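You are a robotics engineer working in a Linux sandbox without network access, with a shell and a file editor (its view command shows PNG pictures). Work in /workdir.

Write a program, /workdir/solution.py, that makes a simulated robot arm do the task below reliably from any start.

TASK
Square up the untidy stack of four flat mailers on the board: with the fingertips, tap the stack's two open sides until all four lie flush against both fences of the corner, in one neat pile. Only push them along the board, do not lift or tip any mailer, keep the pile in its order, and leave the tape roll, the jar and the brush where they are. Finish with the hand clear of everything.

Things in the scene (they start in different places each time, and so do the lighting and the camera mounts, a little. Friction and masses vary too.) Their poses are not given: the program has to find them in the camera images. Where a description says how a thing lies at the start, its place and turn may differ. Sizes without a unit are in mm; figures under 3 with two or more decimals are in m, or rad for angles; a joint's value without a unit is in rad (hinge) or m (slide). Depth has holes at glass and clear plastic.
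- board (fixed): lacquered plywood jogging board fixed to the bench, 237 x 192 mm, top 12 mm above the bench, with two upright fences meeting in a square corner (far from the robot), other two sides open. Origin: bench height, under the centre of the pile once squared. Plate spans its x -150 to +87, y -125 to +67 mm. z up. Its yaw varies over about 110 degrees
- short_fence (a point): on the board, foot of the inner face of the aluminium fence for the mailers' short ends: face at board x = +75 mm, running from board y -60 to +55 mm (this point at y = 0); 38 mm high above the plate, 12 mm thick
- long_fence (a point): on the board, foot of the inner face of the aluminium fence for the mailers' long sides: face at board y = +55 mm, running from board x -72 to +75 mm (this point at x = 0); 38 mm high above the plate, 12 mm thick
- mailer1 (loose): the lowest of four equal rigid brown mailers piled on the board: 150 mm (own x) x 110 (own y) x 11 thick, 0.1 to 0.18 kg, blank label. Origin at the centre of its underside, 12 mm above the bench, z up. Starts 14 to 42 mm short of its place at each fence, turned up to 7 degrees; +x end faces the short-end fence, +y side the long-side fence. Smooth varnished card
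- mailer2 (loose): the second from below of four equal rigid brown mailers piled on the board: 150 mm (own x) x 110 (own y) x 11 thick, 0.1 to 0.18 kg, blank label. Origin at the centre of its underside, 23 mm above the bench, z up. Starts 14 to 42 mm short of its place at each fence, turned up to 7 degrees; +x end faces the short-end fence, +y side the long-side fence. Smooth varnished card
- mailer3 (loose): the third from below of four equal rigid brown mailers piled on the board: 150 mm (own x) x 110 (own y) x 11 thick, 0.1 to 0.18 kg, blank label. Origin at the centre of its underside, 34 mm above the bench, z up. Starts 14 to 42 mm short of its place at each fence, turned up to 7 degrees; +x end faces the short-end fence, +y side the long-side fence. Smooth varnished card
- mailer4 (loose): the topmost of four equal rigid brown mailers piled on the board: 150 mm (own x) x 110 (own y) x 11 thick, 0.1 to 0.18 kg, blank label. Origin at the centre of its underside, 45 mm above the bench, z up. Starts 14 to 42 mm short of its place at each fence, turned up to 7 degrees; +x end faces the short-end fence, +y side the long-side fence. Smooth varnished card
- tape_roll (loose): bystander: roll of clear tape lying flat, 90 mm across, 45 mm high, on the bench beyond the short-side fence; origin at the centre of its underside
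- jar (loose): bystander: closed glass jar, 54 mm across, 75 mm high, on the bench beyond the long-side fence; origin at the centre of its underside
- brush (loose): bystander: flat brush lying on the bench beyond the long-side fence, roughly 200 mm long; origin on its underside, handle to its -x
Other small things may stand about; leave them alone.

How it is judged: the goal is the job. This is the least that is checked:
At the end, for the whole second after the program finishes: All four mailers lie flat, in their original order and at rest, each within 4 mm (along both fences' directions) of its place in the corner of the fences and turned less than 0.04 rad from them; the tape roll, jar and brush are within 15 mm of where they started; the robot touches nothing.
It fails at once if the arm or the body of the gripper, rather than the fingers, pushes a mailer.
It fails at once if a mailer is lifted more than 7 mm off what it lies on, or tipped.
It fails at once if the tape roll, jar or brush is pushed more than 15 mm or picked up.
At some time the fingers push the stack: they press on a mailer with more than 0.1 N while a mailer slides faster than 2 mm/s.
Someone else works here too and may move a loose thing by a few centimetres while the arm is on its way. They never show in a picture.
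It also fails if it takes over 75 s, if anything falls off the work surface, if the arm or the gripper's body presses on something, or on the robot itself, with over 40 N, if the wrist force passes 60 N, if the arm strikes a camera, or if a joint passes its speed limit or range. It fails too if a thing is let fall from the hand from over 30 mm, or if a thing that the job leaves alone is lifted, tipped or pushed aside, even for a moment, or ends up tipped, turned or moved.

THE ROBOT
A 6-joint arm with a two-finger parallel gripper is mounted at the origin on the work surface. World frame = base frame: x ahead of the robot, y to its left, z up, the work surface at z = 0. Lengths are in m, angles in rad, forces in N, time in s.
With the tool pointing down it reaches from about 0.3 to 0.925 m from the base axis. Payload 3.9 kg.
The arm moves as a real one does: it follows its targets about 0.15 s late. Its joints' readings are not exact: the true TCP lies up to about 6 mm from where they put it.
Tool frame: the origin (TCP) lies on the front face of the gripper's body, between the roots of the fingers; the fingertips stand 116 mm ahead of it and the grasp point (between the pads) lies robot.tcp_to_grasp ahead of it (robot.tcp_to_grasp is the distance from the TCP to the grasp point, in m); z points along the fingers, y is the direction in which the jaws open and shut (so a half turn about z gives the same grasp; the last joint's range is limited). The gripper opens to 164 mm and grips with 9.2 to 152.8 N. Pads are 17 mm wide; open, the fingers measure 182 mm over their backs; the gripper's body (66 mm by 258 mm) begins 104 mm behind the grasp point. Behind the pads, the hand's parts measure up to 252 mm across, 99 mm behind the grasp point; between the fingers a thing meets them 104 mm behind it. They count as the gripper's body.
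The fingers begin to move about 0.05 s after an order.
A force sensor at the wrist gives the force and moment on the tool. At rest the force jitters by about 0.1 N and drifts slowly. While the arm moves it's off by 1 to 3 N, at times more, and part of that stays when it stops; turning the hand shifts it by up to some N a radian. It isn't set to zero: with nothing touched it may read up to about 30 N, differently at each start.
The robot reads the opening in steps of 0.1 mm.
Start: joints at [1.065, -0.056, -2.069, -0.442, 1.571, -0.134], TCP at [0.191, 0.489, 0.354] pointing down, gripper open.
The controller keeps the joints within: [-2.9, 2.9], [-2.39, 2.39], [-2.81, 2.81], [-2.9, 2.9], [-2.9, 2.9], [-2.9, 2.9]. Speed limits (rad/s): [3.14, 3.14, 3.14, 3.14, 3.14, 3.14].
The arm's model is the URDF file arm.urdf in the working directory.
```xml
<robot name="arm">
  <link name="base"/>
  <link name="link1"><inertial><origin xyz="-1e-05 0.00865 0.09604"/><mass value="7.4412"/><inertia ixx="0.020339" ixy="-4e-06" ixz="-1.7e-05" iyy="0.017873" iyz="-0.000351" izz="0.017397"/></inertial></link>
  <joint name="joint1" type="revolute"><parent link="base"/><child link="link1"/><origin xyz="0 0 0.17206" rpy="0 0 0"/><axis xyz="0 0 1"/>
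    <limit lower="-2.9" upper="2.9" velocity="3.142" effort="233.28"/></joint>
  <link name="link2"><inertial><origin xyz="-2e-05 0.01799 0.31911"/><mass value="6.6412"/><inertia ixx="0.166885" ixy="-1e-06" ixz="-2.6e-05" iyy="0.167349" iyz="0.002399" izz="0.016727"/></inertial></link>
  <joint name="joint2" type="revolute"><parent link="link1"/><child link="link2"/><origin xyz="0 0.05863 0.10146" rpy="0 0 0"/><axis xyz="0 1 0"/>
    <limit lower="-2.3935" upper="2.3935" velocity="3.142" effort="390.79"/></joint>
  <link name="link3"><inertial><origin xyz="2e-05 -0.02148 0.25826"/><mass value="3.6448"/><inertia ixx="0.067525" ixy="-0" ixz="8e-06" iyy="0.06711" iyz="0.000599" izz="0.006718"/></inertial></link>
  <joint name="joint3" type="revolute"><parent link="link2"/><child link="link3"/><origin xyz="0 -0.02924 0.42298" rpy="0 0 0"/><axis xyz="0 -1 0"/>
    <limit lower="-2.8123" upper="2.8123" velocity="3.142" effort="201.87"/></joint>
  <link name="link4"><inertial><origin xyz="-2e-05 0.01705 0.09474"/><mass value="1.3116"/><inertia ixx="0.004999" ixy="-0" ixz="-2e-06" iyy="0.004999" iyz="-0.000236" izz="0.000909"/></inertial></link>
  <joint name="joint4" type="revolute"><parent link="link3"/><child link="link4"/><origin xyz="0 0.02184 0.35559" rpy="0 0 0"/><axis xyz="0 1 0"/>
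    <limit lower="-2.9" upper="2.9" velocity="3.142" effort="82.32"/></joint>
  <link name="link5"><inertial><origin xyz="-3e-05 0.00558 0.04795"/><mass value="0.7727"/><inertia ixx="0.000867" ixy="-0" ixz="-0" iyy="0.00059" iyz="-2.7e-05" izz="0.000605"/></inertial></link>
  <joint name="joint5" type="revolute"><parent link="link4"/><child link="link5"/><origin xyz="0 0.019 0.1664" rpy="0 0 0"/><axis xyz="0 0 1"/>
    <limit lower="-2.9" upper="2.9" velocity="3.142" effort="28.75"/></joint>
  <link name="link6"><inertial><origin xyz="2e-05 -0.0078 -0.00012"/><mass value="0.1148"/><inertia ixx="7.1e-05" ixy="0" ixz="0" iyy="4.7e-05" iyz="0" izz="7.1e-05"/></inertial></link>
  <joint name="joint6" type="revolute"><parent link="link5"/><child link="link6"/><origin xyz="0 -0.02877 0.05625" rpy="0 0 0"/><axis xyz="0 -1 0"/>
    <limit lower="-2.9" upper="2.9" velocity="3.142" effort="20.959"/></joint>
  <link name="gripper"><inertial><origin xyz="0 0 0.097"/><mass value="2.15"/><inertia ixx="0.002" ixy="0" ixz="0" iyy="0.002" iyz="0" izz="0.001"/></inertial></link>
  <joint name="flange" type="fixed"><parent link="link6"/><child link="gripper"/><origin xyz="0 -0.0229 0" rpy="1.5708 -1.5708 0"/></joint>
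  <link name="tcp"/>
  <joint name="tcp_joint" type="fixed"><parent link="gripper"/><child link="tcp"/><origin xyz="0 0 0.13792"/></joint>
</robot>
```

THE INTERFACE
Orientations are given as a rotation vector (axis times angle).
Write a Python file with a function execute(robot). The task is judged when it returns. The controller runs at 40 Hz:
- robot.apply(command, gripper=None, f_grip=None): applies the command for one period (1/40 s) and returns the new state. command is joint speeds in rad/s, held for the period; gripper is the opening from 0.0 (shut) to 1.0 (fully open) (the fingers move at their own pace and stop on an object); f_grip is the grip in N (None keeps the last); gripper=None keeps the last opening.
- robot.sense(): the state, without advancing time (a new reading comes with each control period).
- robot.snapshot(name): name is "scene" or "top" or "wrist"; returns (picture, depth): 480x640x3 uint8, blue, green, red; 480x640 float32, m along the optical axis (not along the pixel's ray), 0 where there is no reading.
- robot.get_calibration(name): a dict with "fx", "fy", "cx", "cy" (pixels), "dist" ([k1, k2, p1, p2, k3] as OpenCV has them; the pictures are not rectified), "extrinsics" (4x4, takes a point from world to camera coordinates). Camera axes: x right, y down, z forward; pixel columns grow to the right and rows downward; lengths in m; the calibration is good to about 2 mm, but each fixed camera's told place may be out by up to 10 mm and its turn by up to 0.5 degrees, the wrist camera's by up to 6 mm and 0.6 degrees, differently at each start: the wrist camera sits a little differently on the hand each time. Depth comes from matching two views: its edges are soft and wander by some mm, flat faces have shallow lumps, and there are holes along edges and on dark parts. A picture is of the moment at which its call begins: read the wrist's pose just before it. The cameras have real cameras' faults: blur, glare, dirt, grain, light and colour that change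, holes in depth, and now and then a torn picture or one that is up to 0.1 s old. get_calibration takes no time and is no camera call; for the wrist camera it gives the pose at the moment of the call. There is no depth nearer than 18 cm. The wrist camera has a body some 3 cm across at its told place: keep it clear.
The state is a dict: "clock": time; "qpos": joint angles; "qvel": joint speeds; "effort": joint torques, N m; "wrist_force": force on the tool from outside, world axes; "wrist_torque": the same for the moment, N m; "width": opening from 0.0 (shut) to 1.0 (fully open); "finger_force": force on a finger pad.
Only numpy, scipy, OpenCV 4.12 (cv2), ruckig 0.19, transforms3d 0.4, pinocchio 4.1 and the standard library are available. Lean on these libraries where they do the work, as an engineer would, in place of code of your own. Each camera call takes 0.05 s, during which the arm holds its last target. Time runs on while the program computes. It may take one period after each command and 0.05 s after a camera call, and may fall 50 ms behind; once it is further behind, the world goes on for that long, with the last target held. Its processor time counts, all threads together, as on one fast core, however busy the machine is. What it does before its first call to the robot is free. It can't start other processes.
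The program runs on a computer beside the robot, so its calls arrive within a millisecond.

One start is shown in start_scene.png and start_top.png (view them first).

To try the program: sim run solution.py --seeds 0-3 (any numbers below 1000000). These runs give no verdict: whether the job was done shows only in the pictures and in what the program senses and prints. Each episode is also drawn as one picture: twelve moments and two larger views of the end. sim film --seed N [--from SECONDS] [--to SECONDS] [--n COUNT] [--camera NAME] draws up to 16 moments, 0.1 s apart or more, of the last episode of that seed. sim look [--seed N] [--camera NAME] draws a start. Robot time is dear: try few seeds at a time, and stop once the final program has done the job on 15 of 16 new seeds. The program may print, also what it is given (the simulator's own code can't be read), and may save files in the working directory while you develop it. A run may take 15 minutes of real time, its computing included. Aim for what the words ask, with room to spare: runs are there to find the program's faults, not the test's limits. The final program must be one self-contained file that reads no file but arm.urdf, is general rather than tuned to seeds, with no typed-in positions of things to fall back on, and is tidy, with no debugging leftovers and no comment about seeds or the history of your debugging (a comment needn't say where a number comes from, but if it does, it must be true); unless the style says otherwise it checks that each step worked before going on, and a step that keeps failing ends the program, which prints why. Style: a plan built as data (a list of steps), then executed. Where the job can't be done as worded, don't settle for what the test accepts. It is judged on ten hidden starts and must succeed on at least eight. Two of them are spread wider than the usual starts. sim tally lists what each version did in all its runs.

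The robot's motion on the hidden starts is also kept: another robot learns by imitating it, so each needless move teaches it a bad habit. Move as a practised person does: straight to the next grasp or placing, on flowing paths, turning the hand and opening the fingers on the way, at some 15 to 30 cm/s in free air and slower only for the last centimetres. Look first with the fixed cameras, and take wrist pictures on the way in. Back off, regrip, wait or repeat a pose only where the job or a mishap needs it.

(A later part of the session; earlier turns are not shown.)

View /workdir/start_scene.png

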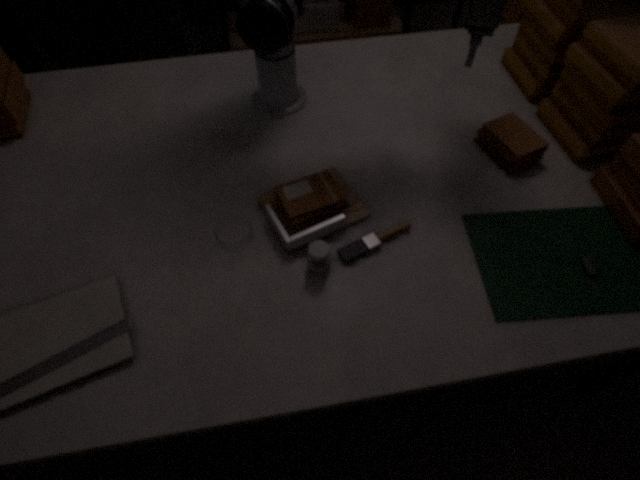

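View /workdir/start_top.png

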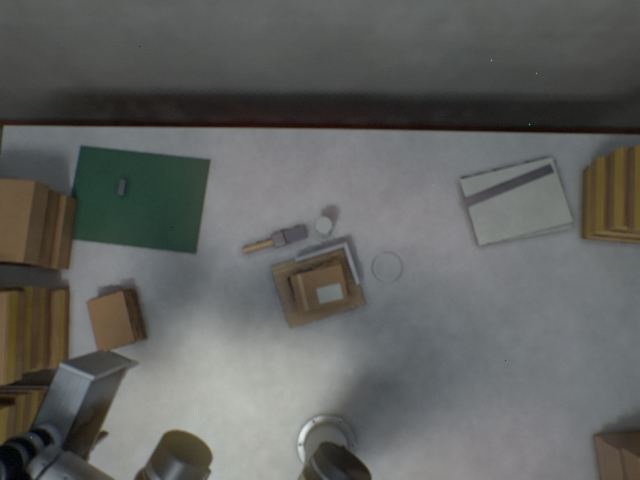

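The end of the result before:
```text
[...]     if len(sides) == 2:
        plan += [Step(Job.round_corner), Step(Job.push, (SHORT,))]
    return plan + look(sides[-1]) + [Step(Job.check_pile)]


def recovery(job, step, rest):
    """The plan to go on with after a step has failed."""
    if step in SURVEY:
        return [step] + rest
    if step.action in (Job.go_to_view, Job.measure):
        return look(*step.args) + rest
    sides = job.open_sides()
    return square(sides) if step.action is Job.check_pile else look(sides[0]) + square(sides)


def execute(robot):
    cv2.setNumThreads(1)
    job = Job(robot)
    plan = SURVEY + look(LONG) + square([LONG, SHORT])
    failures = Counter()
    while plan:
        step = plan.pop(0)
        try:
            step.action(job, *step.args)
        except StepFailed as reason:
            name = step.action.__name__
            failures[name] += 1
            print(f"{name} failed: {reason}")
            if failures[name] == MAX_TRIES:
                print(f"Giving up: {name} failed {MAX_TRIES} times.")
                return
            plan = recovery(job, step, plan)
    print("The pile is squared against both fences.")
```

```bash
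cd /workdir; PYTHONPATH=dev python - <<'E'
from ed import *
rep("    lean = 2.6 * 0.003 * np.logaddexp(0, (UPRIGHT_REACH - 0.4 * pose[2] - radius) / 0.003)\n",
"    too_near = UPRIGHT_REACH - 0.4 * pose[2] - radius       # the elbow has more room higher up\n    lean = LEAN_RATE * LEAN_ONSET * np.logaddexp(0, too_near / LEAN_ONSET)\n")
rep("hand upright at the bench\n","hand upright at the bench\nLEAN_RATE = 2.6             # rad of lean per m inside that reach\nLEAN_ONSET = 0.003          # distance over which the lean sets in\n")
between("# Motion\n","class StepFailed",'''# Free motion
TRAVEL_SPEED, NEAR_SPEED, CLOSING_SPEED = 0.28, 0.17, 0.05
TURN_SPEED = 1.5
BLEND_TIME = 0.45
SIDE_CLEARANCE = 0.015      # fingers to pile when not pushing
BUMP_FORCE = 15.0

# Pushing
PUSH_SPEED, OUTWARD_PUSH_SPEED = 0.030, 0.015
SEATING_SHARE, TAP_SHARE = 0.4, 0.3     # of the push speed: for the last millimetres, for further taps
TAP_STROKE = 0.0015
TIP_CLEARANCE = 0.0045      # fingertips above the plate at the start of a push
TRIM_SLOPE = 0.025          # most that a push departs from level
CARRYING_FORCE = 2.6        # upward force that would raise the pile's edge
SLIDING_FORCE, SEATED_FORCE, MAX_PUSH_FORCE = 8.0, 13.0, 18.0
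WRIST_JOINT, WRIST_STIFFNESS = 3, 800.0     # index of the wrist's pitch joint, N m / rad
MAX_THRUST = 24.0           # greatest force for which the wrist's give is made up

# Checks
FLUSH_TOLERANCE = 0.0028    # a side seen to stick out more is pushed again
STOP_TOLERANCE = 0.012      # a push this far past home has missed the pile
STUCK_SHORTFALL = 0.004     # a push that ends this far short has failed
MIN_TAP_GAIN = 0.0005
MAX_TAPS = 5
MAX_TRIES = 4


''')
save()
E
cat > dev/t7.py <<'E'
from t3 import *
cal=pickle.load(open('dev/s0.pkl','rb'))['wrist_cal']
class F:
    def __init__(s): s.q=np.array([1.065,-.056,-2.069,-.442,1.571,-.134]); s.v=0; s.e=0
    def get_calibration(s,n): return cal
    def sense(s): return dict(qpos=s.q.copy(),wrist_force=np.zeros(3),width=50/164,clock=0)
    def apply(s,c,g): s.q+=c*DT; s.v=max(s.v,abs(c).max()); s.e=min(s.e,s.q[2]); return s.sense()
import solution
solution.pile_edges=lambda *a:np.array([-.125,-.1])
for x,y in((.42,0),(.45,.05),(.45,-.2),(.42,.28),(.74,-.2),(.74,.28)):
  for yaw in(-2.0,-1.57,-.8,0,.45):
    r=F(); j=Job(r); j.board=np.array([x,y,yaw]); j.bench_z=-.003; j.wrist_cloud=lambda:Cloud(np.zeros((9,3)),np.zeros(9),0)
    def push(s):
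        p=j.to_local(j.arm.target); p[s.axis]=s.home-.0085; j.follow([(p,.03)]); j.edges[s.axis]=s.home
    try:
        j.go_to_view(LONG); j.edges=np.array([-.125,-.105]); j.come_down(LONG); push(LONG); j.round_corner(); push(SHORT); j.go_to_view(SHORT); m='ok'
    except StepFailed as e: m=str(e)+str(j.to_local(j.arm.target)*1e3)
    print(x,y,yaw,m,'%.2f %.3f'%(r.v,r.e))
E
python dev/t7.py
```

```text
0.42 0 -2.0 ok 1.72 -2.768
0.42 0 -1.57 ok 1.83 -2.769
0.42 0 -0.8 ok 2.06 -2.768
0.42 0 0 ok 2.02 -2.769
0.42 0 0.45 ok 1.78 -2.769
0.45 0.05 -2.0 ok 1.66 -2.769
0.45 0.05 -1.57 ok 1.79 -2.768
0.45 0.05 -0.8 ok 1.98 -2.769
0.45 0.05 0 ok 1.98 -2.769
0.45 0.05 0.45 ok 1.81 -2.769
0.45 -0.2 -2.0 ok 1.78 -2.769
0.45 -0.2 -1.57 ok 1.88 -2.769
0.45 -0.2 -0.8 ok 1.95 -2.769
0.45 -0.2 0 ok 1.72 -2.769
0.45 -0.2 0.45 ok 1.48 -2.674
0.42 0.28 -2.0 ok 1.50 -2.487
0.42 0.28 -1.57 ok 1.61 -2.638
0.42 0.28 -0.8 ok 1.82 -2.768
0.42 0.28 0 ok 1.94 -2.769
0.42 0.28 0.45 ok 1.91 -2.769
0.74 -0.2 -2.0 ok 1.62 -2.263
0.74 -0.2 -1.57 ok 1.69 -2.292
0.74 -0.2 -0.8 ok 1.74 -2.314
0.74 -0.2 0 ok 1.64 -2.294
0.74 -0.2 0.45 ok 1.53 -2.271
0.74 0.28 -2.0 ok 1.49 -2.069
0.74 0.28 -1.57 ok 1.58 -2.073
0.74 0.28 -0.8 ok 1.70 -2.095
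0.74 0.28 0 ok 1.72 -2.098
0.74 0.28 0.45 ok 1.66 -2.089
```

```bash
cd /workdir; cat > dev/final.sh <<'E'
cd /workdir; sim run solution.py --seeds $1 | sed 's/peaks (.*): //' > dev/last.txt; grep -v -e printed: dev/last.txt
python - <<'P'
import re,cv2,numpy as np
o=[]
for s,f in re.findall(r'seed (\d+) drawn, picture: (\S+)',open('dev/last.txt').read()):
    i=cv2.resize(cv2.imread(f)[675:905,150:350],None,fx=2.5,fy=2.5,interpolation=2); cv2.putText(i,s,(5,20),0,.7,(0,0,255),2); o.append(i)
cv2.imwrite('pics/a.png',np.vstack([np.hstack(o[i:i+4]) for i in range(0,len(o),4)]))
P
E
sh dev/final.sh 2000-2007
```

View /workdir/pics/a.png

```text
seed 2000: ran (14.55 s, 0.23 s of it while the program computed)
  {'wrist_N': 29.02, 'joint_speed': 0.61}
    The pile is squared against both fences.
seed 2001: ran (16.18 s, 0.26 s of it while the program computed)
  {'wrist_N': 32.82, 'joint_speed': 0.55}
    The pile is squared against both fences.
seed 2002: ran (15.1 s, 0.25 s of it while the program computed)
  {'wrist_N': 35.29, 'joint_speed': 0.56}
    The pile is squared against both fences.
seed 2003: ran (15.58 s, 0.23 s of it while the program computed)
  {'wrist_N': 28.61, 'joint_speed': 0.59}
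    The pile is squared against both fences.
seed 2004: ran (14.57 s, 0.22 s of it while the program computed)
  {'wrist_N': 29.98, 'joint_speed': 0.6}
    The pile is squared against both fences.
seed 2005: ran (18.85 s, 0.17 s of it while the program computed)
  {'wrist_N': 39.86, 'joint_speed': 0.57}
    The pile is squared against both fences.
seed 2006: ran (16.76 s, 0.23 s of it while the program computed)
  {'wrist_N': 28.88, 'joint_speed': 0.58}
    The pile is squared against both fences.
seed 2007: ran (18.37 s, 0.24 s of it while the program computed)
  {'wrist_N': 36.41, 'joint_speed': 0.61}
    The pile is squared against both fences.
seed 2000 drawn, picture: /workdir/pics/film_31_2000.png
seed 2001 drawn, picture: /workdir/pics/film_31_2001.png
seed 2002 drawn, picture: /workdir/pics/film_31_2002.png
seed 2003 drawn, picture: /workdir/pics/film_31_2003.png
seed 2004 drawn, picture: /workdir/pics/film_31_2004.png
seed 2005 drawn, picture: /workdir/pics/film_31_2005.png
seed 2006 drawn, picture: /workdir/pics/film_31_2006.png
seed 2007 drawn, picture: /workdir/pics/film_31_2007.png
8 run
```

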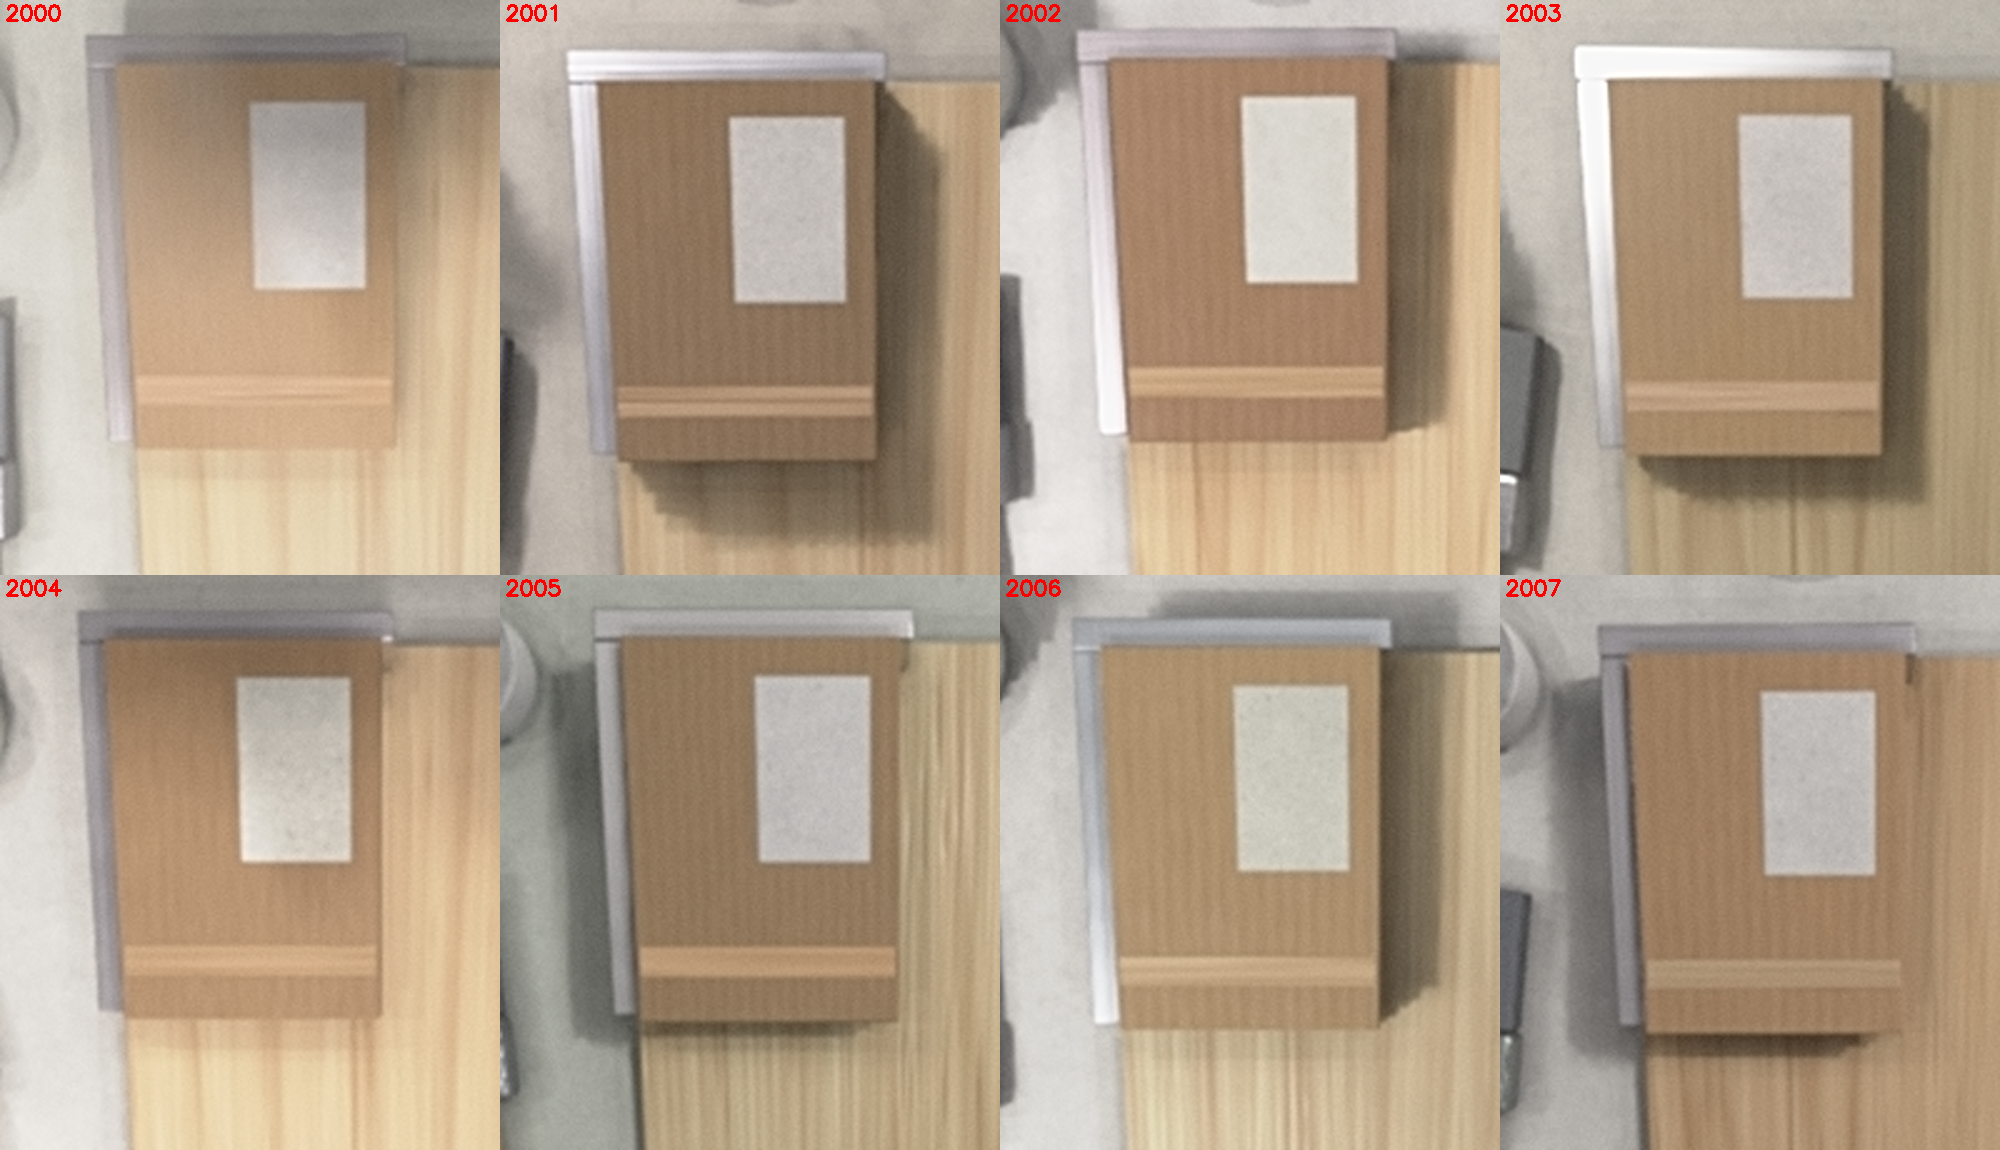

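```bash
cd /workdir; sh dev/final.sh 2008-2015
```

View /workdir/pics/a.png

View /workdir/pics/film_31_2005.png

```text
seed 2008: ran (16.98 s, 0.23 s of it while the program computed)
  {'wrist_N': 31.31, 'joint_speed': 0.51}
    The pile is squared against both fences.
seed 2009: ran (15.43 s, 0.26 s of it while the program computed)
  {'wrist_N': 30.76, 'joint_speed': 0.58}
    The pile is squared against both fences.
seed 2010: ran (18.58 s, 0.26 s of it while the program computed)
  {'wrist_N': 28.18, 'joint_speed': 0.57}
    The pile is squared against both fences.
seed 2011: ran (15.92 s, 0.27 s of it while the program computed)
  {'wrist_N': 30.53, 'joint_speed': 0.58}
    The pile is squared against both fences.
seed 2012: ran (15.49 s, 0.19 s of it while the program computed)
  {'wrist_N': 31.27, 'joint_speed': 0.6}
    The pile is squared against both fences.
seed 2013: ran (16.97 s, 0.2 s of it while the program computed)
  {'wrist_N': 32.96, 'joint_speed': 0.56}
    The pile is squared against both fences.
seed 2014: ran (14.84 s, 0.22 s of it while the program computed)
  {'wrist_N': 33.83, 'joint_speed': 0.57}
    The pile is squared against both fences.
seed 2015: ran (17.4 s, 0.2 s of it while the program computed)
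  {'wrist_N': 24.46, 'joint_speed': 0.58}
    The pile is squared against both fences.
seed 2008 drawn, picture: /workdir/pics/film_39_2008.png
seed 2009 drawn, picture: /workdir/pics/film_39_2009.png
seed 2010 drawn, picture: /workdir/pics/film_39_2010.png
seed 2011 drawn, picture: /workdir/pics/film_39_2011.png
seed 2012 drawn, picture: /workdir/pics/film_39_2012.png
seed 2013 drawn, picture: /workdir/pics/film_39_2013.png
seed 2014 drawn, picture: /workdir/pics/film_39_2014.png
seed 2015 drawn, picture: /workdir/pics/film_39_2015.png
8 run
```

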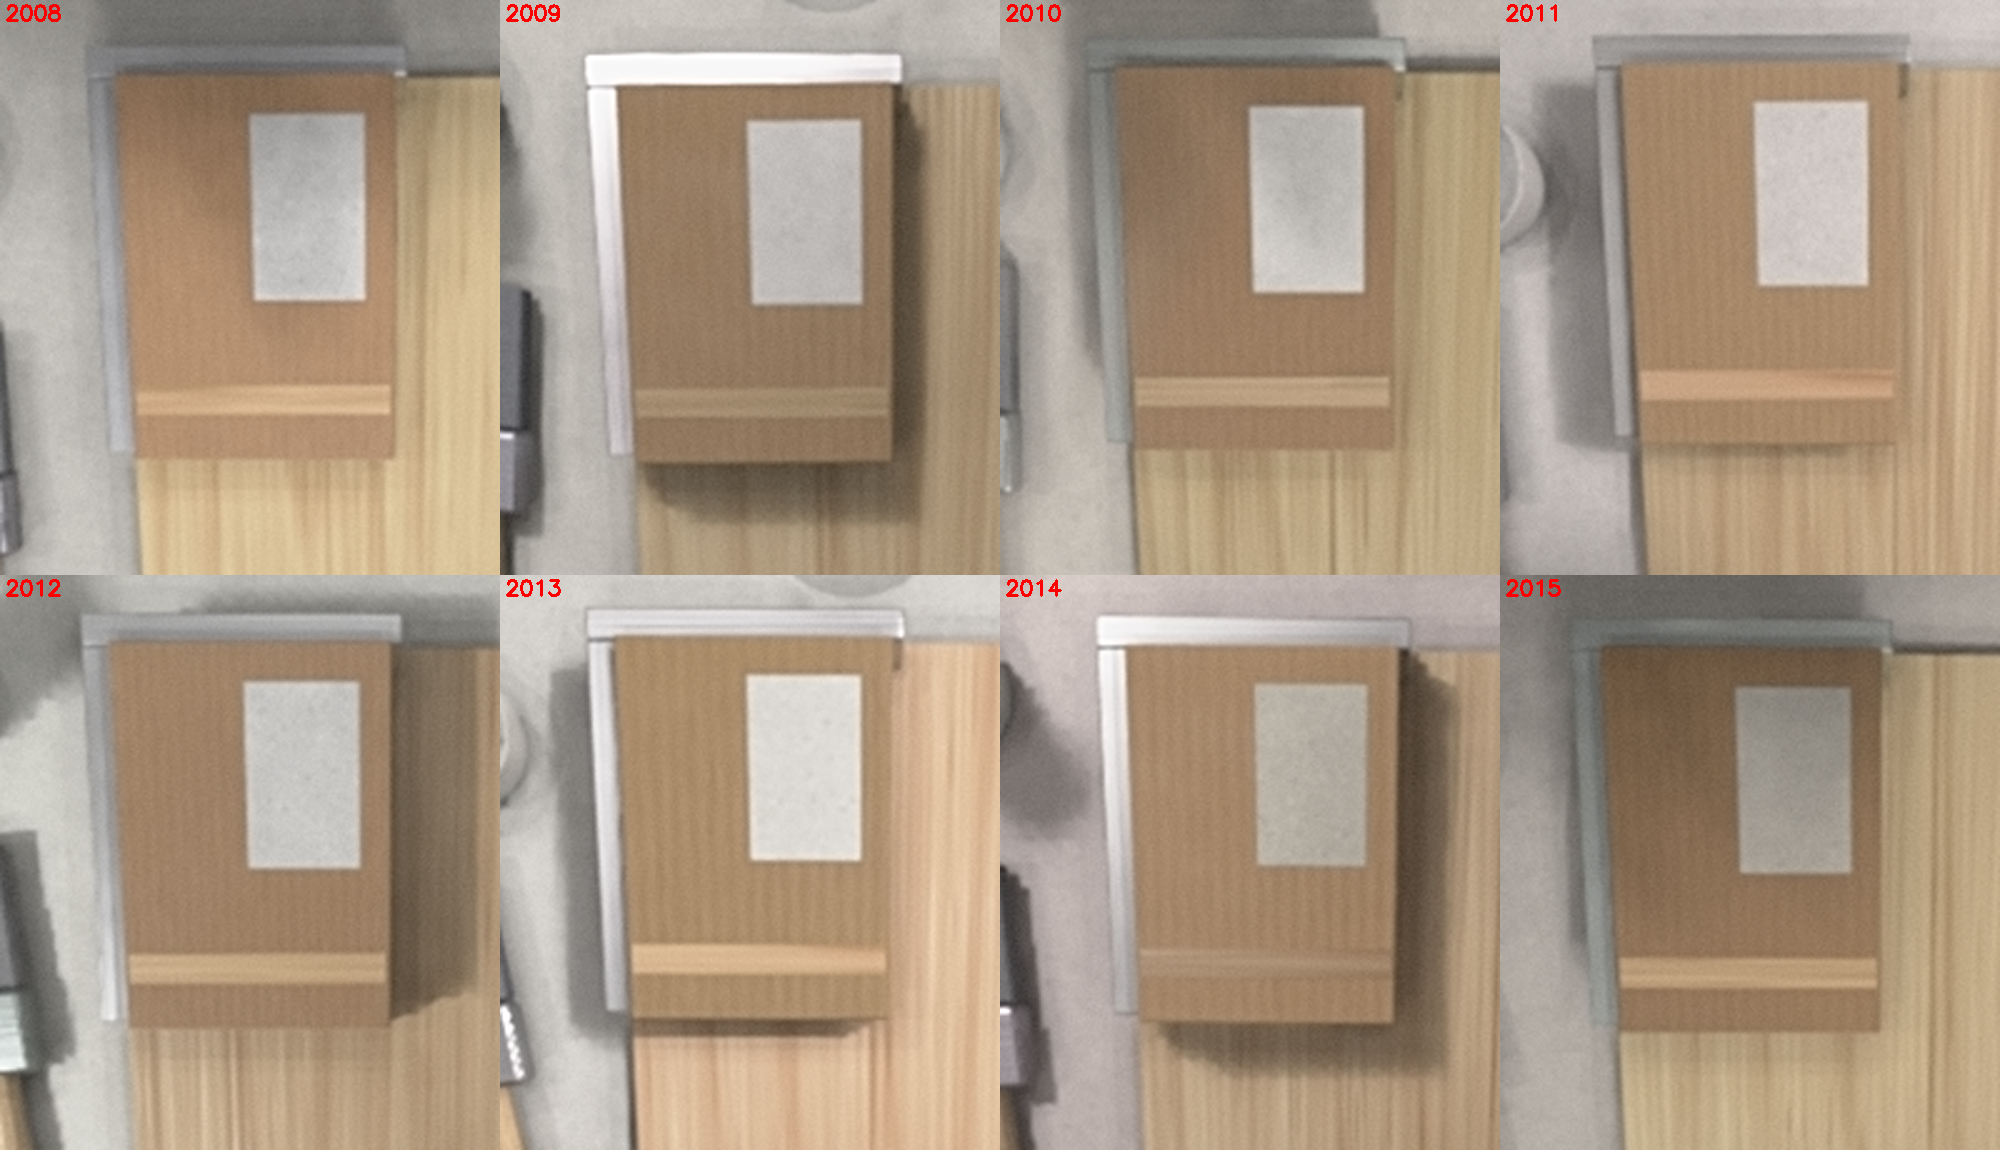

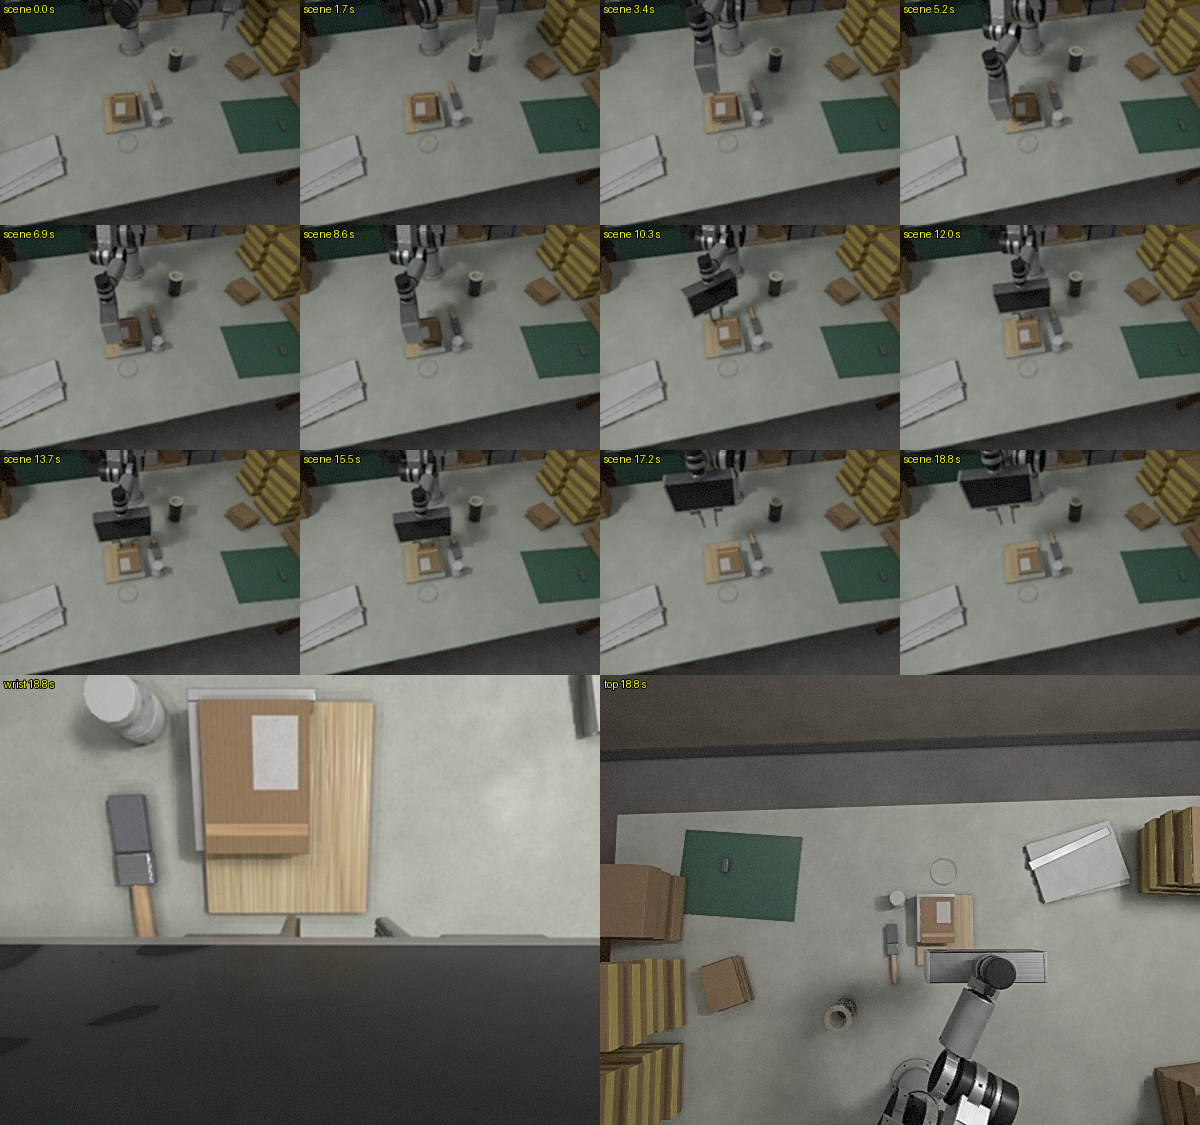

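```bash
cd /workdir; sim tally; grep -n -i -E "seed|debug|pickle|open\(" solution.py; rm -rf __pycache__
```

```text
version 1, dev/grab.py: 4 runs, on seeds 0-3; peak wrist force 0 N, highest fall 0 mm, largest shift of a thing to be left alone 0 mm
version 2, dev/run.py: 3 runs, on seeds 0-2; peak wrist force 50 N, highest fall 0 mm, largest shift of a thing to be left alone 0 mm
version 3, dev/run.py: 4 runs, on seeds 0-3; peak wrist force 43 N, highest fall 0 mm, largest shift of a thing to be left alone 0 mm
version 4, dev/run.py: 2 runs, on seeds 0-1; peak wrist force 30 N, highest fall 0 mm, largest shift of a thing to be left alone 0 mm
version 5, dev/run.py: 6 runs, on seeds 4-9; peak wrist force 42 N, highest fall 0 mm, largest shift of a thing to be left alone 0 mm
version 6, dev/run.py: 4 runs, on seeds 5,8,129,135; peak wrist force 38 N, highest fall 0 mm, largest shift of a thing to be left alone 0 mm
version 7, solution.py as it stands: 16 runs, on seeds 2000-2015; peak wrist force 40 N, highest fall 0 mm, largest shift of a thing to be left alone 0 mm
```

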